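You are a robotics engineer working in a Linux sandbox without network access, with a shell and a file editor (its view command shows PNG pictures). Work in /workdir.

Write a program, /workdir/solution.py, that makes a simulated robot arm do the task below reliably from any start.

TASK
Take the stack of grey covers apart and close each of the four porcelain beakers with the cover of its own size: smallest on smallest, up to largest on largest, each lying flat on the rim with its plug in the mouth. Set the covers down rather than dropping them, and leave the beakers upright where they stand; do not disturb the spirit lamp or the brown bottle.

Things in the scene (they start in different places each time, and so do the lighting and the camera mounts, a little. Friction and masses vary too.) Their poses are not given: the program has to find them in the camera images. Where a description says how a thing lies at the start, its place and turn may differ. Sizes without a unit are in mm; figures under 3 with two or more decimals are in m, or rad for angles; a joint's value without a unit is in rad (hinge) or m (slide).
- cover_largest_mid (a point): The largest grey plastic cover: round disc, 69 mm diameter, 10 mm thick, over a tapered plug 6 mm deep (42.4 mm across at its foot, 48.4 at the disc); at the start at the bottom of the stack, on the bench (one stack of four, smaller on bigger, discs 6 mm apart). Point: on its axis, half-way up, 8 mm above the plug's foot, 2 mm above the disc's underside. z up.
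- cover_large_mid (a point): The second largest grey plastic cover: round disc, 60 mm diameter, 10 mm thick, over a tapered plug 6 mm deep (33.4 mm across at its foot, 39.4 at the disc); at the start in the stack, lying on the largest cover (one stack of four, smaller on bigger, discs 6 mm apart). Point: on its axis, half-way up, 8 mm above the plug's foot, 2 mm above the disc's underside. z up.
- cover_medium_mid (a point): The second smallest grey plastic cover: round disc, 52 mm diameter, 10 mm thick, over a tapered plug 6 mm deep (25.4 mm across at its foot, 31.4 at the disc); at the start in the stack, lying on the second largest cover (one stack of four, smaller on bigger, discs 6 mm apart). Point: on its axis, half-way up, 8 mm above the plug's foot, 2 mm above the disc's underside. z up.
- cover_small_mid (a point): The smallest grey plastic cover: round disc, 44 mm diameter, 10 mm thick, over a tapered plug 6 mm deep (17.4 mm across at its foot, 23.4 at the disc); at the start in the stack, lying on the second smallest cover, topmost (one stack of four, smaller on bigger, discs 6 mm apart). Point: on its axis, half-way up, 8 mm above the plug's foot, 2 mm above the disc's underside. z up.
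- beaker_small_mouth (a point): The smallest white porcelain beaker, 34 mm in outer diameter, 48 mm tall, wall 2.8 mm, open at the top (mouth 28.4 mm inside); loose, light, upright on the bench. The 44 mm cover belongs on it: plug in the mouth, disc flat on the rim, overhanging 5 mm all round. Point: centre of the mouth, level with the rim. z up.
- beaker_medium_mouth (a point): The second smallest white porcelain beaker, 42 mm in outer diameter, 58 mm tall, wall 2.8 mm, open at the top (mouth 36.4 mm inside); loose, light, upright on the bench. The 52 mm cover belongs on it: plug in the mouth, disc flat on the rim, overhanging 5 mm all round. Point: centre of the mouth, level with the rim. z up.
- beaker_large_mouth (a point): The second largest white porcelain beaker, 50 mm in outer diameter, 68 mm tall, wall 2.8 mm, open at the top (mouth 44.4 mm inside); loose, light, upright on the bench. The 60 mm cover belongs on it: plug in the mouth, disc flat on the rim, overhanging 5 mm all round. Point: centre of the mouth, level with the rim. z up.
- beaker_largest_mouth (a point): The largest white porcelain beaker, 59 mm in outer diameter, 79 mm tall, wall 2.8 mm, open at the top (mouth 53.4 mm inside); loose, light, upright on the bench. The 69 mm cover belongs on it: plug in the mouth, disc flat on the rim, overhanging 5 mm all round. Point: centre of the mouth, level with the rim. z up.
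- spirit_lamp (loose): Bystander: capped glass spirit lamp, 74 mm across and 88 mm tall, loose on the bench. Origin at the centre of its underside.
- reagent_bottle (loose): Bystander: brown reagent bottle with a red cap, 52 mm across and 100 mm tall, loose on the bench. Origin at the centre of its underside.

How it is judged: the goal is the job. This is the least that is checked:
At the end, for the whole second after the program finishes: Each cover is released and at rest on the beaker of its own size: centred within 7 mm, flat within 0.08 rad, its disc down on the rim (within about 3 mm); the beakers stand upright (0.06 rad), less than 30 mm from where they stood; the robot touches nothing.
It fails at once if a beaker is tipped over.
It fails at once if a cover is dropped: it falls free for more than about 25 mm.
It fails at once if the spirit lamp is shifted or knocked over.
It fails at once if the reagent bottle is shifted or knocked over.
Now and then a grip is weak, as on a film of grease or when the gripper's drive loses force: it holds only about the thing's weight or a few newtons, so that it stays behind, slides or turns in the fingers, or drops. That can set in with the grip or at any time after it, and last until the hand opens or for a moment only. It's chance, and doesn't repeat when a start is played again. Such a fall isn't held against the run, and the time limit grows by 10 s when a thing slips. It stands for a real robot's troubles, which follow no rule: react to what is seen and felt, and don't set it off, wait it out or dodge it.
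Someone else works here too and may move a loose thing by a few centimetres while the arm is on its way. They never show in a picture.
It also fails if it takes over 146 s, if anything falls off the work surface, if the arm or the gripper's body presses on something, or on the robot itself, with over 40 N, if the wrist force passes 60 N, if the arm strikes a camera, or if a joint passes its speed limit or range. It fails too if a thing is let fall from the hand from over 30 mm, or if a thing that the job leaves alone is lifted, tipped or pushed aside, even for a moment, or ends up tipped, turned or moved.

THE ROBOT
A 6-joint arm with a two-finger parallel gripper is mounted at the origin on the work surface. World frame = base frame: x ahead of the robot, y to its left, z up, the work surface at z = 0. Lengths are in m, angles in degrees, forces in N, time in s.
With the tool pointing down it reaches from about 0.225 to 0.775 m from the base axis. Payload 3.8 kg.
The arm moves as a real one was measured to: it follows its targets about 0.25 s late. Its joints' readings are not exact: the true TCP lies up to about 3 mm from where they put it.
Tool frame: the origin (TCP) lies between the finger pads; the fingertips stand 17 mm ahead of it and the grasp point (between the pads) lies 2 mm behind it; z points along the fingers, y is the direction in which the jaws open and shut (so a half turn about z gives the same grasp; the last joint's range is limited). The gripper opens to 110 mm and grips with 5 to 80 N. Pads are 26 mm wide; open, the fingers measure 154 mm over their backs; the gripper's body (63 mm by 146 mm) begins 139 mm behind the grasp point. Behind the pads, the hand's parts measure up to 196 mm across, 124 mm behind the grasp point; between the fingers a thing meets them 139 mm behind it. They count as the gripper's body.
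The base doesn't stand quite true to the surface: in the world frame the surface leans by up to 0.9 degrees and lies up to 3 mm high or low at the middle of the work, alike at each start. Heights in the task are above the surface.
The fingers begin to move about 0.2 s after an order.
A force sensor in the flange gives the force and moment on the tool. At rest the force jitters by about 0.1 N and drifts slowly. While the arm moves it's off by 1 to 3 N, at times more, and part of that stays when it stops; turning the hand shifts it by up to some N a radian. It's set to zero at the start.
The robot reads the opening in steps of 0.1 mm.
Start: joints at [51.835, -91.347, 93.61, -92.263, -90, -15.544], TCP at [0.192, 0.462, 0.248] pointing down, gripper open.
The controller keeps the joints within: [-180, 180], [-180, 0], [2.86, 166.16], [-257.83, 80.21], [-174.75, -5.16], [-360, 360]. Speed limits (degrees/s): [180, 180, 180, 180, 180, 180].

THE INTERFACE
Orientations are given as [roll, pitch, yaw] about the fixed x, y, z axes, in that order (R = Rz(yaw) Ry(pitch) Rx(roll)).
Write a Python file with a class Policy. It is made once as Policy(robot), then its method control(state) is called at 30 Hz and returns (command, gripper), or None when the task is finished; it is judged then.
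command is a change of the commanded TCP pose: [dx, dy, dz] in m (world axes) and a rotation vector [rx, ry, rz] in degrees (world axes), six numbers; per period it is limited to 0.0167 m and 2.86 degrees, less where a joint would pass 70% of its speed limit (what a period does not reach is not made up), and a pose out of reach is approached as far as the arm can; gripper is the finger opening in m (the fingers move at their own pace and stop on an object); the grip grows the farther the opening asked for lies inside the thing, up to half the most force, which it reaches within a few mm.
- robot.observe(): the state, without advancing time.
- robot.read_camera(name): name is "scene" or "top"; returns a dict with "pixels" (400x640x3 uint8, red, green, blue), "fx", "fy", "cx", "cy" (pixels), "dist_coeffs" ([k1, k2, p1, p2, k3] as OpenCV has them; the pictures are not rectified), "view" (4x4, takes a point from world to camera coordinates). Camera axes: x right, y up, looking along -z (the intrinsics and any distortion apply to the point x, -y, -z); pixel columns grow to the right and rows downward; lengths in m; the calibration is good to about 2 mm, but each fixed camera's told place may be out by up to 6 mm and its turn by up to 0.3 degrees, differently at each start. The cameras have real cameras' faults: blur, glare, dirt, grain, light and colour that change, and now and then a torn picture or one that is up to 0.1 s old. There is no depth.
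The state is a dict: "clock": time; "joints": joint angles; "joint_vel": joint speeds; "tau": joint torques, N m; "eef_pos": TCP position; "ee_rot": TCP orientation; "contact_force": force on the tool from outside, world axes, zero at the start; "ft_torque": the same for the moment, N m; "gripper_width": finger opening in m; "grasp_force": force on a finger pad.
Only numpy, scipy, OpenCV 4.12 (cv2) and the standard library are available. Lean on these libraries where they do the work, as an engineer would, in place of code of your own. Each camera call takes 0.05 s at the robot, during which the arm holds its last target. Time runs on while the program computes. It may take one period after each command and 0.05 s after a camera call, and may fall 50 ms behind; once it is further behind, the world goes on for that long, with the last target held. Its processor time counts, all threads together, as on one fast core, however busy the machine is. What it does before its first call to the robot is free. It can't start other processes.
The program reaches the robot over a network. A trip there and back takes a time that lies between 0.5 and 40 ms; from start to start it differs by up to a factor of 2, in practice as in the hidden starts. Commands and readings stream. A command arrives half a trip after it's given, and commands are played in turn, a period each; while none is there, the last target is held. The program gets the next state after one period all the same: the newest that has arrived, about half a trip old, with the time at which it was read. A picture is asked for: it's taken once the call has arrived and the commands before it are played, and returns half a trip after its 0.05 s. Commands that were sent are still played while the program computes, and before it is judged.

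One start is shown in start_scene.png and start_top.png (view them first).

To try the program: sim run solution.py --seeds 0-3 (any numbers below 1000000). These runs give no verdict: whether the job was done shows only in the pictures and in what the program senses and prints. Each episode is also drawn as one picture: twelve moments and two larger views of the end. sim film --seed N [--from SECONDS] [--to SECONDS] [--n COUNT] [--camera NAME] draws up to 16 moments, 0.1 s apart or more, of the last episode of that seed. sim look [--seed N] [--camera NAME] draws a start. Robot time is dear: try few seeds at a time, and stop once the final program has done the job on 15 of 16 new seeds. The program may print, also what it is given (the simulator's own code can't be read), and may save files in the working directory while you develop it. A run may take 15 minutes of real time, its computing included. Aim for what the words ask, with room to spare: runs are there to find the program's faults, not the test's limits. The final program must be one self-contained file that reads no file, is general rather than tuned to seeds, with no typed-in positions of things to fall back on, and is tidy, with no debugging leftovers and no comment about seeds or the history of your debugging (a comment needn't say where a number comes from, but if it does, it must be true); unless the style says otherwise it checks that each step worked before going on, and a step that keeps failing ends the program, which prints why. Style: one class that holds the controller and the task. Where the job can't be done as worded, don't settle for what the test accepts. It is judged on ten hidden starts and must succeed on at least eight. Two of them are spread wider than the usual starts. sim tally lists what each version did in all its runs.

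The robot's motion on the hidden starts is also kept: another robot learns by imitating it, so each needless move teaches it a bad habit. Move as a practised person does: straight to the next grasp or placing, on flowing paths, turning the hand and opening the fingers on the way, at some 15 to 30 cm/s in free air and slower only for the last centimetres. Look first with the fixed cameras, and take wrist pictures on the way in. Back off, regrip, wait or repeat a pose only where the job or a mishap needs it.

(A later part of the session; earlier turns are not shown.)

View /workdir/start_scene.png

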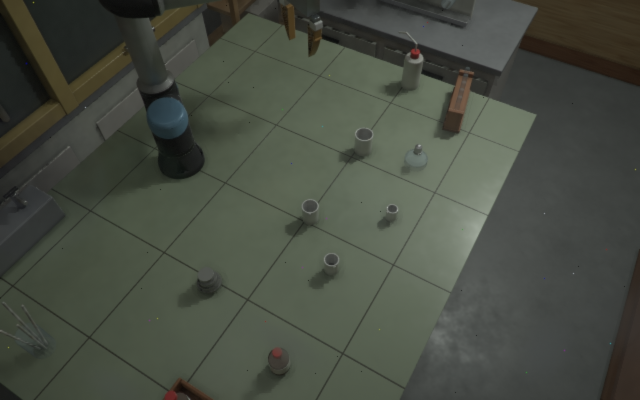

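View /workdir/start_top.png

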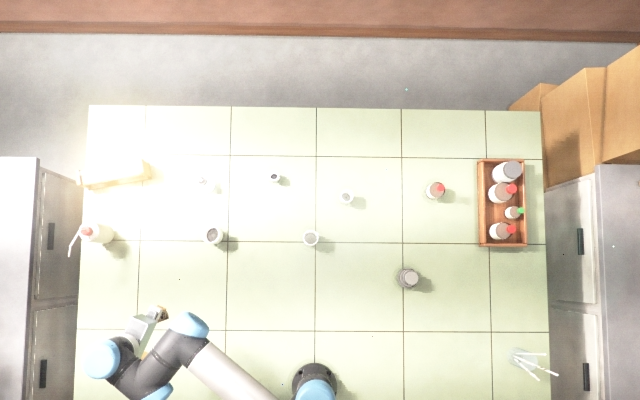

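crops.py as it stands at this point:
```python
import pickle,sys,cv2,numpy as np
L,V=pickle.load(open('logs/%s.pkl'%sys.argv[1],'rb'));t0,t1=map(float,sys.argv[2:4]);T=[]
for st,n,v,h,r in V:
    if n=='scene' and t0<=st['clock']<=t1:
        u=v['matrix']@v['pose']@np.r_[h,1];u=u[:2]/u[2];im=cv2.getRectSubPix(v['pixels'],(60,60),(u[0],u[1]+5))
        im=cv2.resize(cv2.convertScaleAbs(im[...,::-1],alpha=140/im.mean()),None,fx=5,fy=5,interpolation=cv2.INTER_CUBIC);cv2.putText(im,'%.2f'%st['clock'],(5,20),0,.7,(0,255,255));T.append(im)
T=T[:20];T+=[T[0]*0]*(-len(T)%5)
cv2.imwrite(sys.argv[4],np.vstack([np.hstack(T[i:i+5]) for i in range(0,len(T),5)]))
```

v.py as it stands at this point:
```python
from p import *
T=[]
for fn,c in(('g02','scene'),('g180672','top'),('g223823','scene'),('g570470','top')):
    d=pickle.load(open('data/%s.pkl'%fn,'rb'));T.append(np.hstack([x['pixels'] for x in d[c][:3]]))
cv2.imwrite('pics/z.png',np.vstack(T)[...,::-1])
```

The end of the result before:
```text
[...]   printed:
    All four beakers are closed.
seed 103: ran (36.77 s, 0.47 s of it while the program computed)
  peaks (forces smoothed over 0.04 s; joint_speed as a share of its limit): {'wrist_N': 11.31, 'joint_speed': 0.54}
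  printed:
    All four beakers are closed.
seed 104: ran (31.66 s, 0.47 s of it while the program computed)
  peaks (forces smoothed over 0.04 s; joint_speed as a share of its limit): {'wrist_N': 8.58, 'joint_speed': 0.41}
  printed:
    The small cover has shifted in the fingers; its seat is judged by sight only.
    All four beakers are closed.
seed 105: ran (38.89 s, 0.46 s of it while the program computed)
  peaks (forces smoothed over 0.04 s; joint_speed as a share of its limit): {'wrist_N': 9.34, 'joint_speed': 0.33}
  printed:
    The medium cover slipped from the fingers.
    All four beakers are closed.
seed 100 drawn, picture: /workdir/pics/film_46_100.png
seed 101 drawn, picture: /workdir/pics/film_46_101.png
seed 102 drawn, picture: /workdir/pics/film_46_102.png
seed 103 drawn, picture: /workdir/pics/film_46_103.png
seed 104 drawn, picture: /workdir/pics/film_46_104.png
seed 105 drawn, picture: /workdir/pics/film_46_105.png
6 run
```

```bash
cd /workdir; cat > ends.py <<'E'
import sys,glob,cv2,numpy as np
T=[]
for s in sys.argv[1:]:
    f=sorted(glob.glob('pics/film_*_%s.png'%s))[-1];im=cv2.imread(f)[675:,600:][90:400,130:520]
    im=cv2.resize(cv2.convertScaleAbs(im,alpha=135/im.mean()),None,fx=1.6,fy=1.6,interpolation=cv2.INTER_CUBIC);cv2.putText(im,s,(5,25),0,.9,(0,255,255),2);T.append(im)
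T+=[T[0]*0]*(-len(T)%3)
cv2.imwrite('pics/z.png',np.vstack([np.hstack(T[i:i+3]) for i in range(0,len(T),3)]))
E
python3 ends.py 100 101 102 103 104 105
```

View /workdir/pics/z.png

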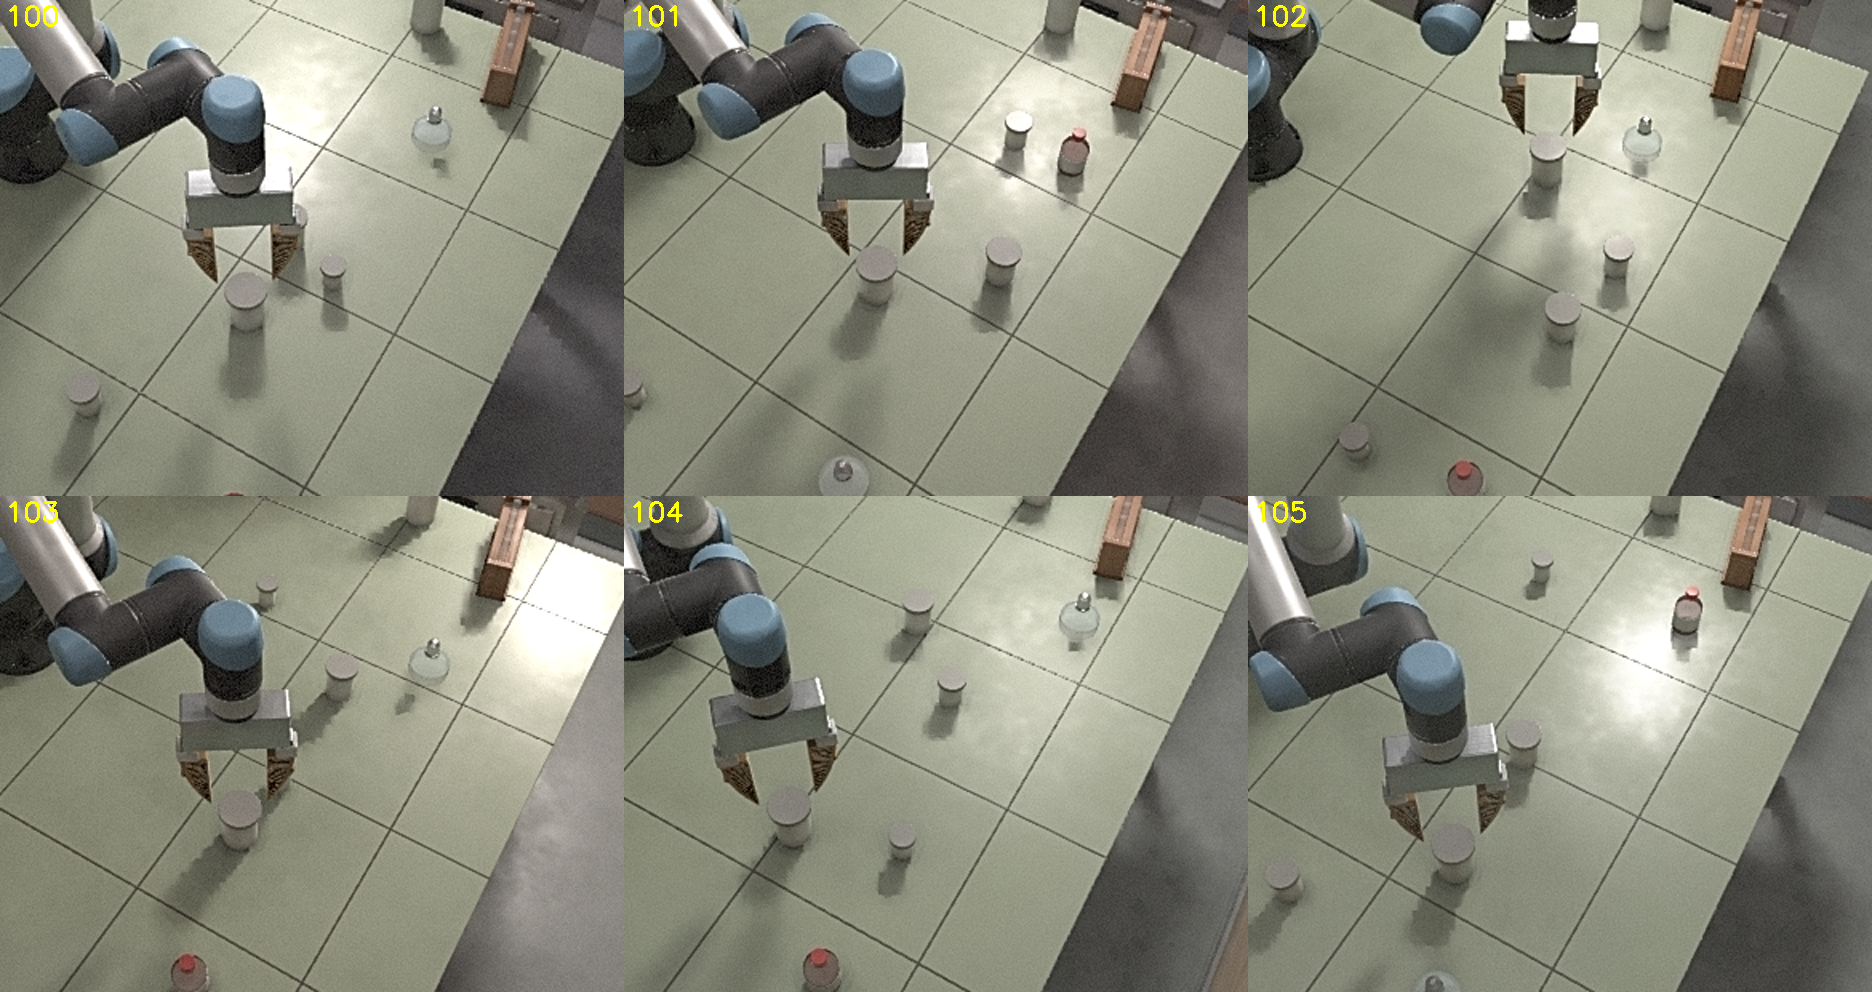

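```bash
cd /workdir; sim run solution.py --seeds 106-110 | grep -v drawn; sim run solution.py --seeds 111-115 | grep -v drawn; sim tally | tail -2; sed -i 's/\[90:400,130:520\]/[90:440,110:520]/; s/1\.6/1.5/g' ends.py; python3 ends.py 106 107 108 109 110 111 112 113 114 115
```

View /workdir/pics/z.png

```text
seed 106: ran (40.09 s, 0.48 s of it while the program computed)
  peaks (forces smoothed over 0.04 s; joint_speed as a share of its limit): {'wrist_N': 11.23, 'joint_speed': 0.4}
  printed:
    The large cover slipped from the fingers.
    The large cover has shifted in the fingers; its seat is judged by sight only.
    The largest beaker is not where it was.
    All four beakers are closed.
seed 107: ran (37.55 s, 0.48 s of it while the program computed)
  peaks (forces smoothed over 0.04 s; joint_speed as a share of its limit): {'wrist_N': 7.69, 'joint_speed': 0.34}
  printed:
    The small cover slipped from the fingers.
    All four beakers are closed.
seed 108: ran (39.24 s, 0.47 s of it while the program computed)
  peaks (forces smoothed over 0.04 s; joint_speed as a share of its limit): {'wrist_N': 11.87, 'joint_speed': 0.52}
  printed:
    The large cover did not meet the rim where expected.
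    The large cover has shifted in the fingers; its seat is judged by sight only.
    All four beakers are closed.
seed 109: ran (40.03 s, 0.49 s of it while the program computed)
  peaks (forces smoothed over 0.04 s; joint_speed as a share of its limit): {'wrist_N': 7.68, 'joint_speed': 0.42}
  printed:
    The large cover slipped from the fingers.
    The largest cover did not meet the rim where expected.
    All four beakers are closed.
seed 110: ran (35.95 s, 0.46 s of it while the program computed)
  peaks (forces smoothed over 0.04 s; joint_speed as a share of its limit): {'wrist_N': 12.97, 'joint_speed': 0.49}
  printed:
    All four beakers are closed.
5 run
seed 111: ran (33.22 s, 0.47 s of it while the program computed)
  peaks (forces smoothed over 0.04 s; joint_speed as a share of its limit): {'wrist_N': 7.75, 'joint_speed': 0.39}
  printed:
    The small cover has shifted in the fingers; its seat is judged by sight only.
    All four beakers are closed.
seed 112: ran (37.02 s, 0.48 s of it while the program computed)
  peaks (forces smoothed over 0.04 s; joint_speed as a share of its limit): {'wrist_N': 11.09, 'joint_speed': 0.51}
  printed:
    All four beakers are closed.
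seed 113: ran (36.27 s, 0.46 s of it while the program computed)
  peaks (forces smoothed over 0.04 s; joint_speed as a share of its limit): {'wrist_N': 12.07, 'joint_speed': 0.47}
  printed:
    All four beakers are closed.
seed 114: ran (35.01 s, 0.47 s of it while the program computed)
  peaks (forces smoothed over 0.04 s; joint_speed as a share of its limit): {'wrist_N': 14.8, 'joint_speed': 0.33}
  printed:
    The large cover has shifted in the fingers; its seat is judged by sight only.
    All four beakers are closed.
seed 115: ran (34.51 s, 0.43 s of it while the program computed)
  peaks (forces smoothed over 0.04 s; joint_speed as a share of its limit): {'wrist_N': 13.26, 'joint_speed': 0.32}
  printed:
    All four beakers are closed.
5 run
version 8, dev2.py: 2 runs, on seeds 6-7; peak wrist force 13 N, highest fall 0 mm, largest shift of a thing to be left alone 0 mm
version 9, solution.py as it stands: 16 runs, on seeds 100-115; peak wrist force 15 N, highest fall 0 mm, largest shift of a thing to be left alone 2 mm
```

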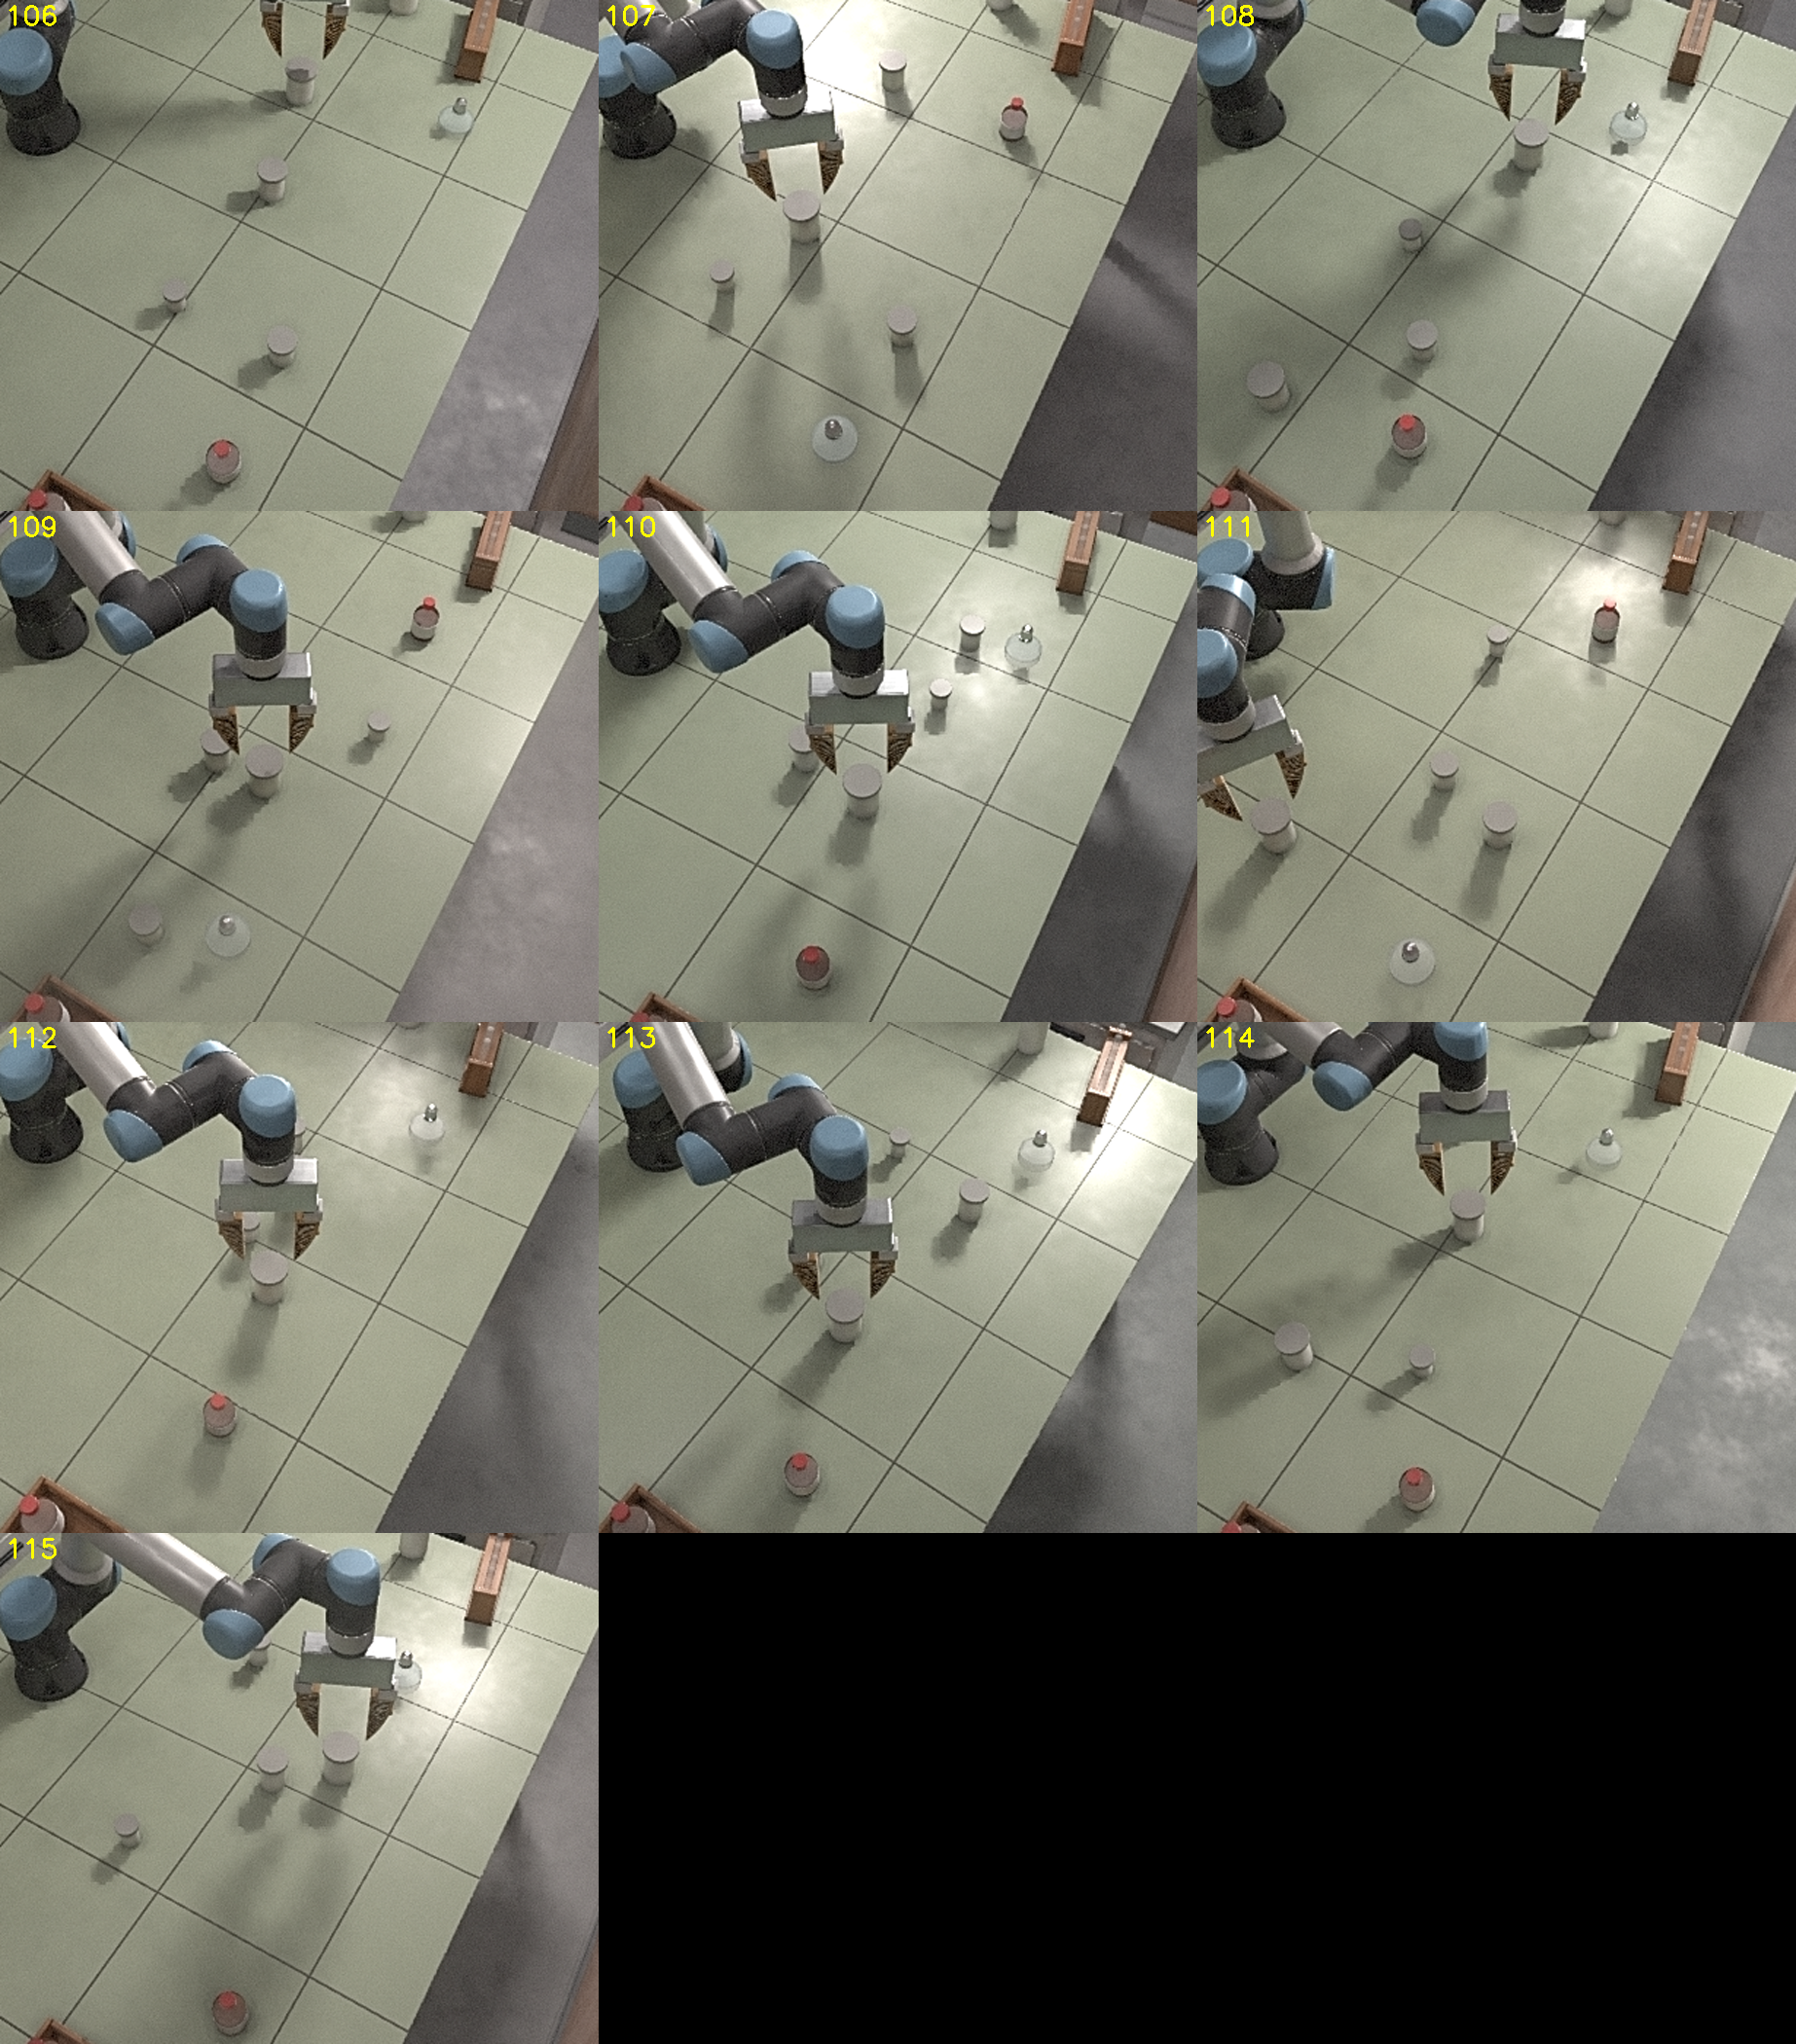

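```bash
cd /workdir; cat > st.py <<'E'
import glob,cv2,numpy as np
T=[]
for s in range(100,116):
    im=cv2.imread(sorted(glob.glob('pics/film_*_%d.png'%s))[-1])[:225,:300][20:225,50:280]
    im=cv2.resize(im,None,fx=2,fy=2,interpolation=cv2.INTER_CUBIC);cv2.putText(im,str(s),(5,25),0,.9,(0,255,255),2);T.append(im)
cv2.imwrite('pics/z.png',np.vstack([np.hstack(T[i:i+4]) for i in range(0,16,4)]))
E
python3 st.py; sim film --seed 109 --from 27 --to 40 --n 16
```

View /workdir/pics/z.png

```text
picture: /workdir/pics/part_0_109.png
```

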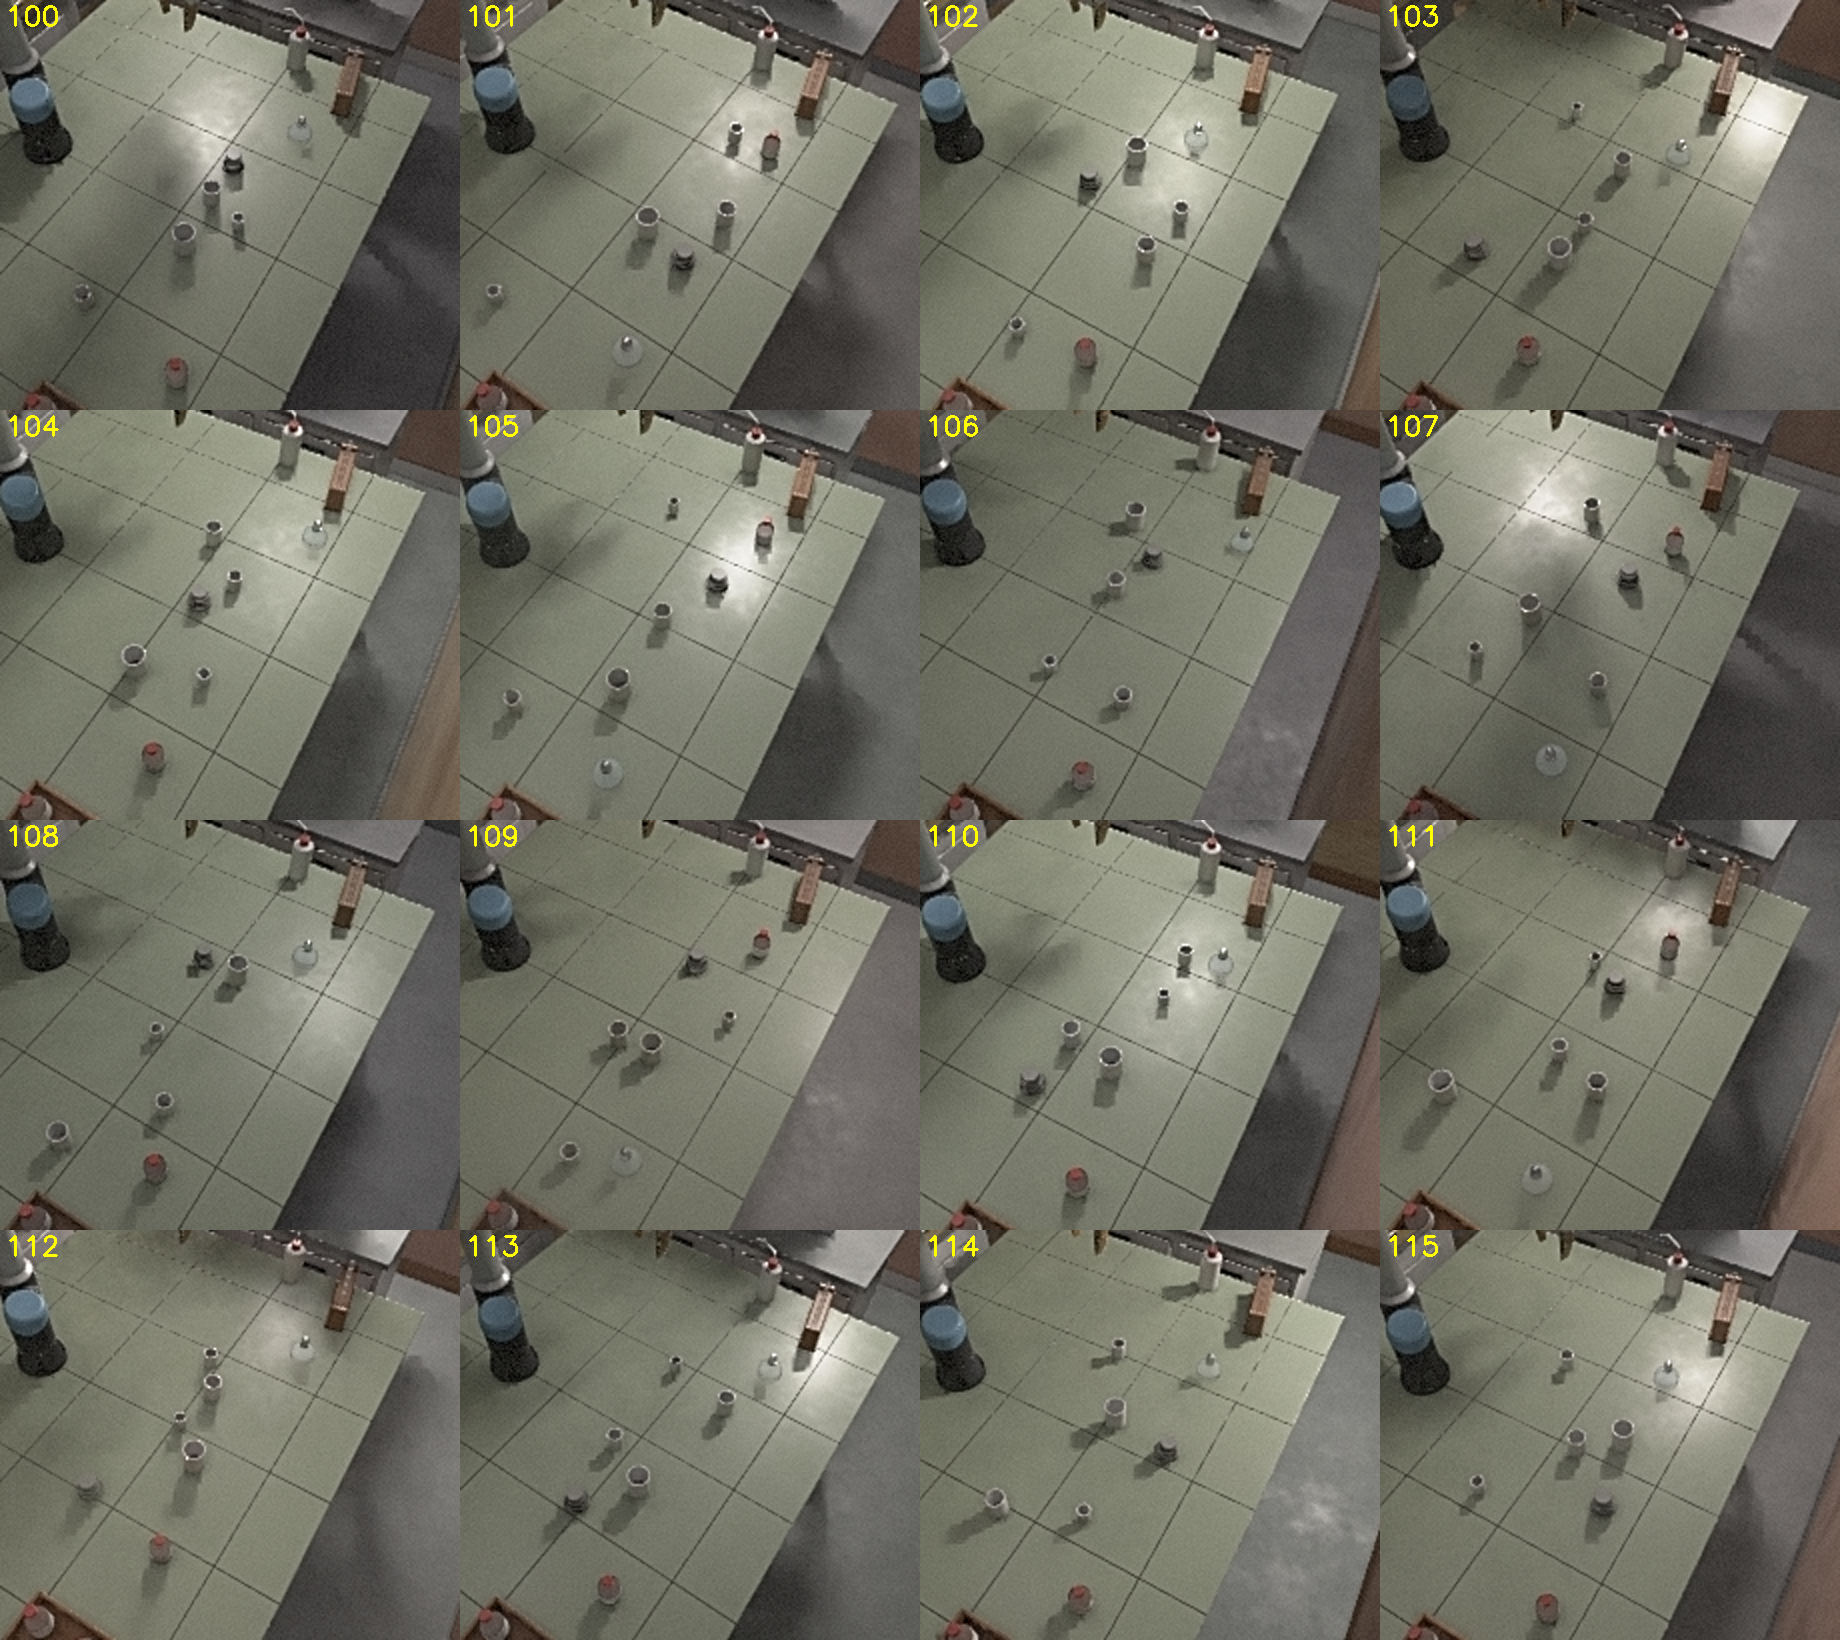

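```bash
cd /workdir; rm logs/*; cat solution.py wrap.txt > devA.py; (cat devA.py; echo "# B") > devB.py; sim run devA.py --seeds 101,110 | grep -v drawn; sim run devB.py --seeds 108-109 | grep -v drawn; sim tally | tail -3; tail -n 100 logs/*.txt
```

View /workdir/pics/part_0_109.png

```text
seed 101: ran (34.82 s, 0.43 s of it while the program computed)
  peaks (forces smoothed over 0.04 s; joint_speed as a share of its limit): {'wrist_N': 10.18, 'joint_speed': 0.35}
  printed:
    All four beakers are closed.
    log 674_-75
seed 110: ran (35.94 s, 0.45 s of it while the program computed)
  peaks (forces smoothed over 0.04 s; joint_speed as a share of its limit): {'wrist_N': 12.96, 'joint_speed': 0.49}
  printed:
    All four beakers are closed.
    log 432_-243
2 run
seed 108: ran (41.8 s, 0.47 s of it while the program computed)
  peaks (forces smoothed over 0.04 s; joint_speed as a share of its limit): {'wrist_N': 9.31, 'joint_speed': 0.52}
  printed:
    The small cover slipped from the fingers.
    The largest cover slipped from the fingers.
    All four beakers are closed.
    log 423_220
seed 109: ran (38.34 s, 0.46 s of it while the program computed)
  peaks (forces smoothed over 0.04 s; joint_speed as a share of its limit): {'wrist_N': 13.66, 'joint_speed': 0.42}
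  printed:
    The small cover slipped from the fingers.
    The large cover has shifted in the fingers; its seat is judged by sight only.
    All four beakers are closed.
    log 528_260
2 run
version 9, solution.py as it stands: 16 runs, on seeds 100-115; peak wrist force 15 N, highest fall 0 mm, largest shift of a thing to be left alone 2 mm
version 10, devA.py: 2 runs, on seeds 101,110; peak wrist force 13 N, highest fall 0 mm, largest shift of a thing to be left alone 0 mm
version 11, devB.py: 2 runs, on seeds 108-109; peak wrist force 14 N, highest fall 0 mm, largest shift of a thing to be left alone 3 mm
==> logs/423_220.txt <==
  0.26 survey [-4.14  3.37] [453.44 -74.55] [ 591.56 -243.32] [ 426.57 -441.33] [540.38 213.07] [423.28 220.36] [423.28 220.36] [423.28 220.36] [423.28 220.36] [ 662.64 -388.04] [677.88 384.51]
  2.02 track small cover True 1.15 [0.03 0.04]
  2.02 track largest beaker True 1.4 [-0.11 -0.01]
  2.99 hand 1.46 [-4.44  0.74] yaw -59.26 F 0.0
  2.99 track small cover True 1.09 [-0.17  0.01]
  5.26 track small cover True 1.14 [ 0.07 -0.09]
  5.69 track small cover True 1.13 [0.06 0.08]
  8.36 track small beaker True 0.84 [ 0.3  -0.29]
  9.22 hand 1.39 [-6.    0.44] yaw -50.51 F 39.88
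  9.22    held 1.03 [0.34 0.85]
  9.22 track small beaker True 1.46 [-0.03 -0.08]
 10.69 seat 0.17 corr [1.7  0.26]
 11.22 track small cover True 1.1 [ 0.75 -2.09]
 12.59 track medium cover True 0.83 [-0.1  -0.87]
 12.59 track largest beaker True 1.3 [0.03 0.02]
 13.09 track medium cover True 1.14 [-0.34 -0.27]
 16.52 track medium beaker True 1.24 [0.49 0.23]
 17.36 hand 1.48 [-6.65 -0.65] yaw -50.48 F 40.0
 17.36    held 1.06 [ 0.1  -0.33]
 17.36 track medium beaker True 1.26 [-0.37 -0.68]
 18.82 seat 0.17 corr [0.41 0.45]
 19.36 track medium cover True 1.11 [ 0.2  -0.99]
 21.39 track large cover True 1.2 [1.39 0.23]
 21.39 track largest beaker True 1.25 [-0.02  0.02]
 21.96 track large cover True 1.21 [-0.25  0.03]
 26.05 track large beaker True 0.83 [ 0.31 -0.49]
 26.85 hand 1.48 [-8.28 -0.64] yaw -25.86 F 40.0
 26.85    held 1.09 [ 0.26 -0.06]
 26.85 track large beaker True 1.29 [0.76 0.93]
 28.32 seat 0.19 corr [2.63 1.11]
 28.85 track large cover True 1.23 [-0.  -0.7]
 31.45 track largest cover True 1.2 [1.21 0.55]
 31.45 track largest beaker True 1.31 [ 0.01 -0.02]
 32.05 track largest cover True 1.27 [ 0.05 -0.11]
 34.35 track largest cover True 1.28 [-0.17 -0.04]
 34.78 track largest cover True 1.27 [-0.09 -0.01]
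 36.98 track largest beaker True 1.37 [-0.04 -0.03]
 37.78 hand 1.41 [-4.49  0.58] yaw -64.71 F 40.0
 37.78    held 1.17 [ 0.43 -0.04]
 37.78 track largest beaker True 0.59 [0.26 1.73]
 39.25 seat 0.15 corr [0.28 1.88]
 39.78 track largest cover True 1.14 [ 0.38 -0.09]

==> logs/432_-243.txt <==
  0.24 survey [21.17 -3.6 ] [613.93 154.13] [603.11 322.92] [452.87 -80.13] [ 591.14 -112.09] [ 432.97 -243.51] [ 432.97 -243.51] [ 432.97 -243.51] [ 432.97 -243.51] [ 672.93 -416.77] [713.19 355.11]
  3.42 track small cover True 1.17 [ 0.02 -0.02]
  4.36 hand 1.52 [ 6.26 -2.87] yaw -43.27 F 0.0
  4.36 track small cover True 1.15 [-0.    0.06]
  7.49 track small beaker True 1.11 [-0.04  0.01]
  8.36 hand 1.39 [ 8.44 -6.12] yaw -68.9 F 40.0
  8.36    held 0.99 [-0.48  0.97]
  8.36 track small beaker True 1.36 [0.08 0.16]
  9.82 seat 0.15 corr [-0.64  3.78]
 10.32 track small cover True 0.88 [-0.01  1.26]
 12.19 track medium cover True 1.27 [-0.85 -1.43]
 12.68 track medium cover True 1.16 [ 0.13 -0.28]
 16.45 track medium beaker True 1.04 [-0.06  0.24]
 17.28 hand 1.37 [ 9.58 -6.86] yaw -71.5 F 40.0
 17.28    held 0.98 [0.16 0.15]
 17.28 track medium beaker True 1.06 [-0.05 -0.27]
 18.75 seat 0.17 corr [-1.16  0.61]
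 19.25 track medium cover True 0.78 [0.09 0.9 ]
 21.65 track large cover True 1.31 [0.38 1.33]
 22.21 track large cover True 1.29 [ 0.12 -0.05]
 24.51 track large beaker True 1.37 [0.07 0.2 ]
 24.51 track largest beaker True 1.45 [0.04 0.15]
 25.31 hand 1.38 [ 7.38 -4.07] yaw -52.48 F 40.0
 25.31    held 1.04 [0.03 0.34]
 25.31 track large beaker True 1.21 [0.04 0.27]
 26.77 seat 0.19 corr [-0.76  1.1 ]
 27.27 track large cover True 1.02 [0.19 0.49]
 28.11 track largest cover True 1.38 [ 0.87 -0.23]
 28.70 track largest cover True 1.33 [ 0.01 -0.07]
 31.20 track largest beaker True 1.35 [ 0.01 -0.1 ]
 31.96 hand 1.45 [ 6.16 -4.5 ] yaw -59.62 F 40.0
 31.96    held 1.13 [-0.1  1. ]
 31.96 track largest beaker True 0.88 [-0.33 -0.91]
 33.42 seat 0.17 corr [ 0.8  -0.45]
 33.92 track largest cover True 1.03 [ 0.78 -0.49]

==> logs/528_260.txt <==
  0.24 survey [ 4.13 18.06] [705.6  120.54] [ 558.36 -416.99] [474.73 -81.31] [575.49 -77.49] [528.45 260.56] [528.45 260.56] [528.45 260.56] [528.45 260.56] [672.3  402.68] [ 672.06 -355.3 ]
  2.19 track small cover True 1.19 [-0.02  0.06]
  3.16 hand 1.43 [1.93 8.31] yaw -65.15 F 0.0
  3.16 track small cover True 1.07 [ 0.01 -0.12]
  5.42 track small cover True 1.1 [0.1 0. ]
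  5.85 track small cover True 1.12 [ 0.12 -0.02]
  8.28 track small beaker True 1.35 [0.25 0.12]
  9.11 hand 1.38 [1.69 7.56] yaw -71.86 F 39.9
  9.11    held 1.06 [ 0.54 -0.11]
  9.11 track small beaker True 1.38 [-0.21 -0.18]
 10.57 seat 0.16 corr [0.06 0.6 ]
 11.11 track small cover True 1.11 [-0.03 -0.19]
 12.20 track medium cover True 0.93 [0.52 0.87]
 12.70 track medium cover True 1.15 [ 0.29 -0.57]
 16.80 track medium beaker True 0.92 [0.35 0.17]
 17.60 hand 1.42 [-1.26  6.29] yaw -34.97 F 40.0
 17.60    held 0.99 [ 0.23 -0.38]
 17.60 track medium beaker True 1.25 [ 0.25 -0.13]
 19.03 seat 0.3 corr [3.33 1.47]
 19.56 track medium cover True 1.19 [ 0.27 -1.15]
 22.26 track large cover True 1.07 [ 0.67 -0.95]
 22.79 track large cover True 1.2 [-0.35  0.23]
 25.76 track large beaker False 0.38 [0. 0.]
 25.76 track largest beaker True 1.42 [0.1  0.06]
 26.55 hand 1.41 [0.29 7.6 ] yaw -51.33 F 40.0
 26.55    held 1.11 [ 1.12 -1.56]
 26.55 track large beaker True 0.92 [1.59 1.32]
 28.35 seat None corr [2.37 1.24]
 28.52 track large cover True 1.06 [ 1.35 -2.15]
 29.98 track largest cover True 1.16 [ 1.05 -0.53]
 30.61 track largest cover True 1.23 [0.06 0.15]
 33.60 track largest beaker False 0.55 [0. 0.]
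 34.37 hand 1.41 [0.53 7.68] yaw -57.54 F 40.0
 34.37    held 1.04 [ 0.65 -1.65]
 34.37 track largest beaker True 0.67 [-0.58 -4.83]
 35.83 seat 0.16 corr [-0.76 -4.92]
 36.33 track largest cover True 1.09 [ 0.77 -2.04]

==> logs/674_-75.txt <==
  0.24 survey [-0.99  0.64] [ 340.83 -424.57] [581.98 367.61] [703.52  92.42] [545.52 -52.34] [674.52 -75.96] [674.52 -75.96] [674.52 -75.96] [674.52 -75.96] [697.27 375.56] [ 690.82 -353.56]
  3.34 track small cover True 1.22 [-0.28  0.03]
  3.34 track largest beaker True 1.4 [-0.09  0.25]
  4.27 hand 1.49 [0.38 0.59] yaw -63.03 F 0.0
  4.27 track small cover True 1.21 [ 0.1  -0.06]
  7.56 track small beaker True 1.43 [0.14 0.03]
  8.43 hand 1.4 [-0.18 -0.04] yaw -23.09 F 40.0
  8.43    held 1.06 [ 1.11 -0.73]
  8.43 track small beaker True 1.36 [0.31 0.44]
  9.89 seat 0.12 corr [0.82 1.05]
 10.39 track small cover True 1.21 [ 0.9  -1.61]
 12.43 track medium cover True 1.16 [-0.63 -0.51]
 12.43 track largest beaker True 0.7 [ 0.22 -0.45]
 12.92 track medium cover True 1.17 [-0.05  0.01]
 16.18 track medium beaker False 0.45 [0. 0.]
 16.98 hand 1.4 [-0.18  0.45] yaw -68.98 F 40.0
 16.98    held 1.01 [ 0.24 -0.96]
 16.98 track medium beaker True 1.02 [-0.37  0.9 ]
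 18.44 seat 0.12 corr [-0.35  0.86]
 18.94 track medium cover True 0.92 [ 0.18 -0.54]
 20.84 track large cover True 1.26 [0.43 0.1 ]
 20.84 track largest beaker True 1.41 [-0.28  0.43]
 21.40 track large cover True 1.21 [-0.09 -0.21]
 23.66 track large beaker False 0.47 [0. 0.]
 24.46 hand 1.41 [0.14 0.45] yaw -69.98 F 40.0
 24.46    held 1.17 [-0.09 -0.19]
 24.46 track large beaker True 1.12 [ 0.19 -0.98]
 25.93 seat 0.16 corr [ 0.37 -0.85]
 26.43 track large cover True 0.95 [ 0.68 -1.69]
 27.26 track largest cover True 1.34 [-1.24  0.12]
 27.26 track largest beaker True 1.46 [ 0.16 -0.08]
 27.88 track largest cover True 1.29 [0.08 0.1 ]
 30.07 track largest beaker True 1.07 [-0.44 -0.44]
 30.84 hand 1.41 [0.4  0.52] yaw -55.43 F 40.0
 30.84    held 1.21 [ 0.03 -0.05]
 30.84 track largest beaker True 1.25 [0.7  0.22]
 32.31 seat 0.13 corr [0.56 0.19]
 32.81 track largest cover True 1.1 [-0.26  0.02]
```

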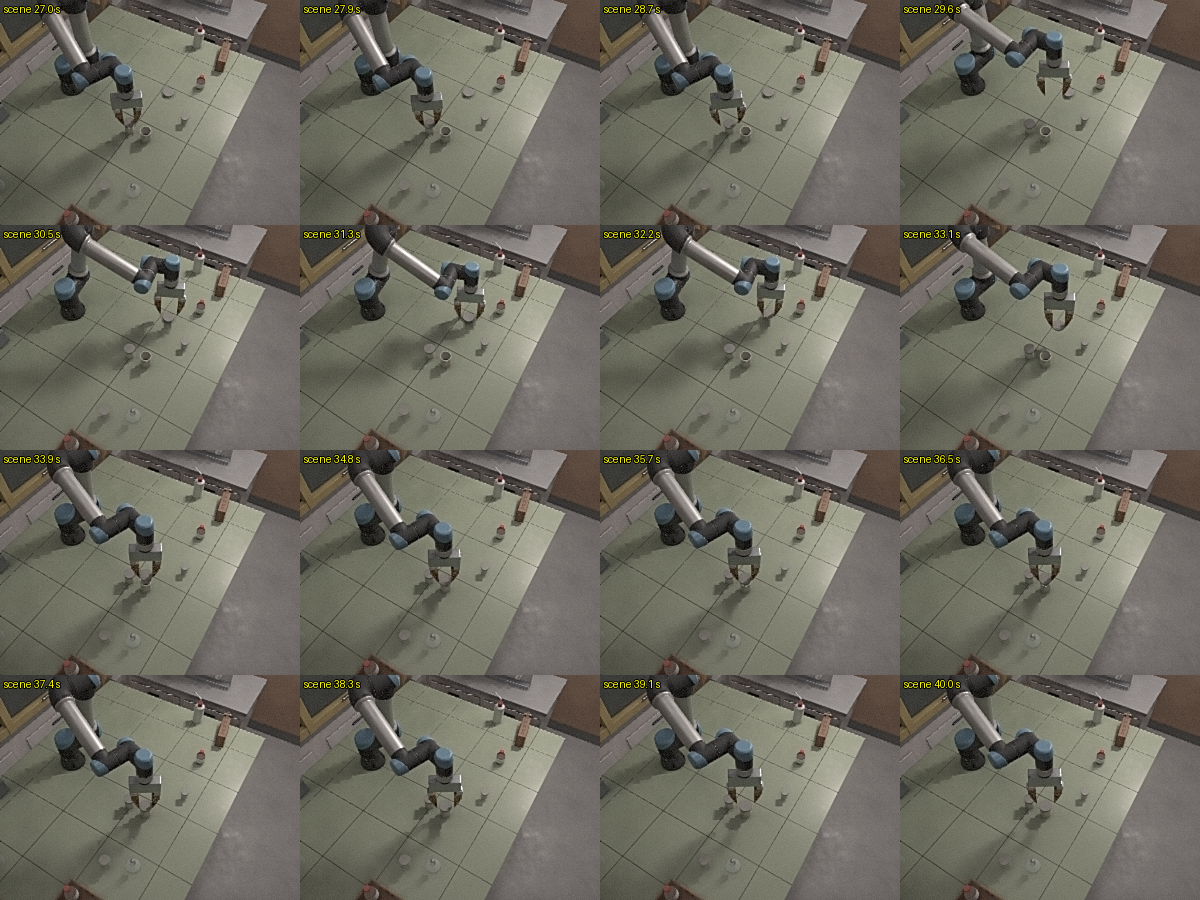

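```bash
cd /workdir; python3 crops.py 528_260 25 37 pics/a.png; python3 crops.py 423_220 36 40 pics/b.png; python3 crops.py 432_-243 31 34 pics/c.png; python3 -c "
import cv2,numpy as np
cv2.imwrite('pics/z.png',np.vstack([cv2.imread('pics/%s.png'%n) for n in 'abc']))"
```

View /workdir/pics/z.png

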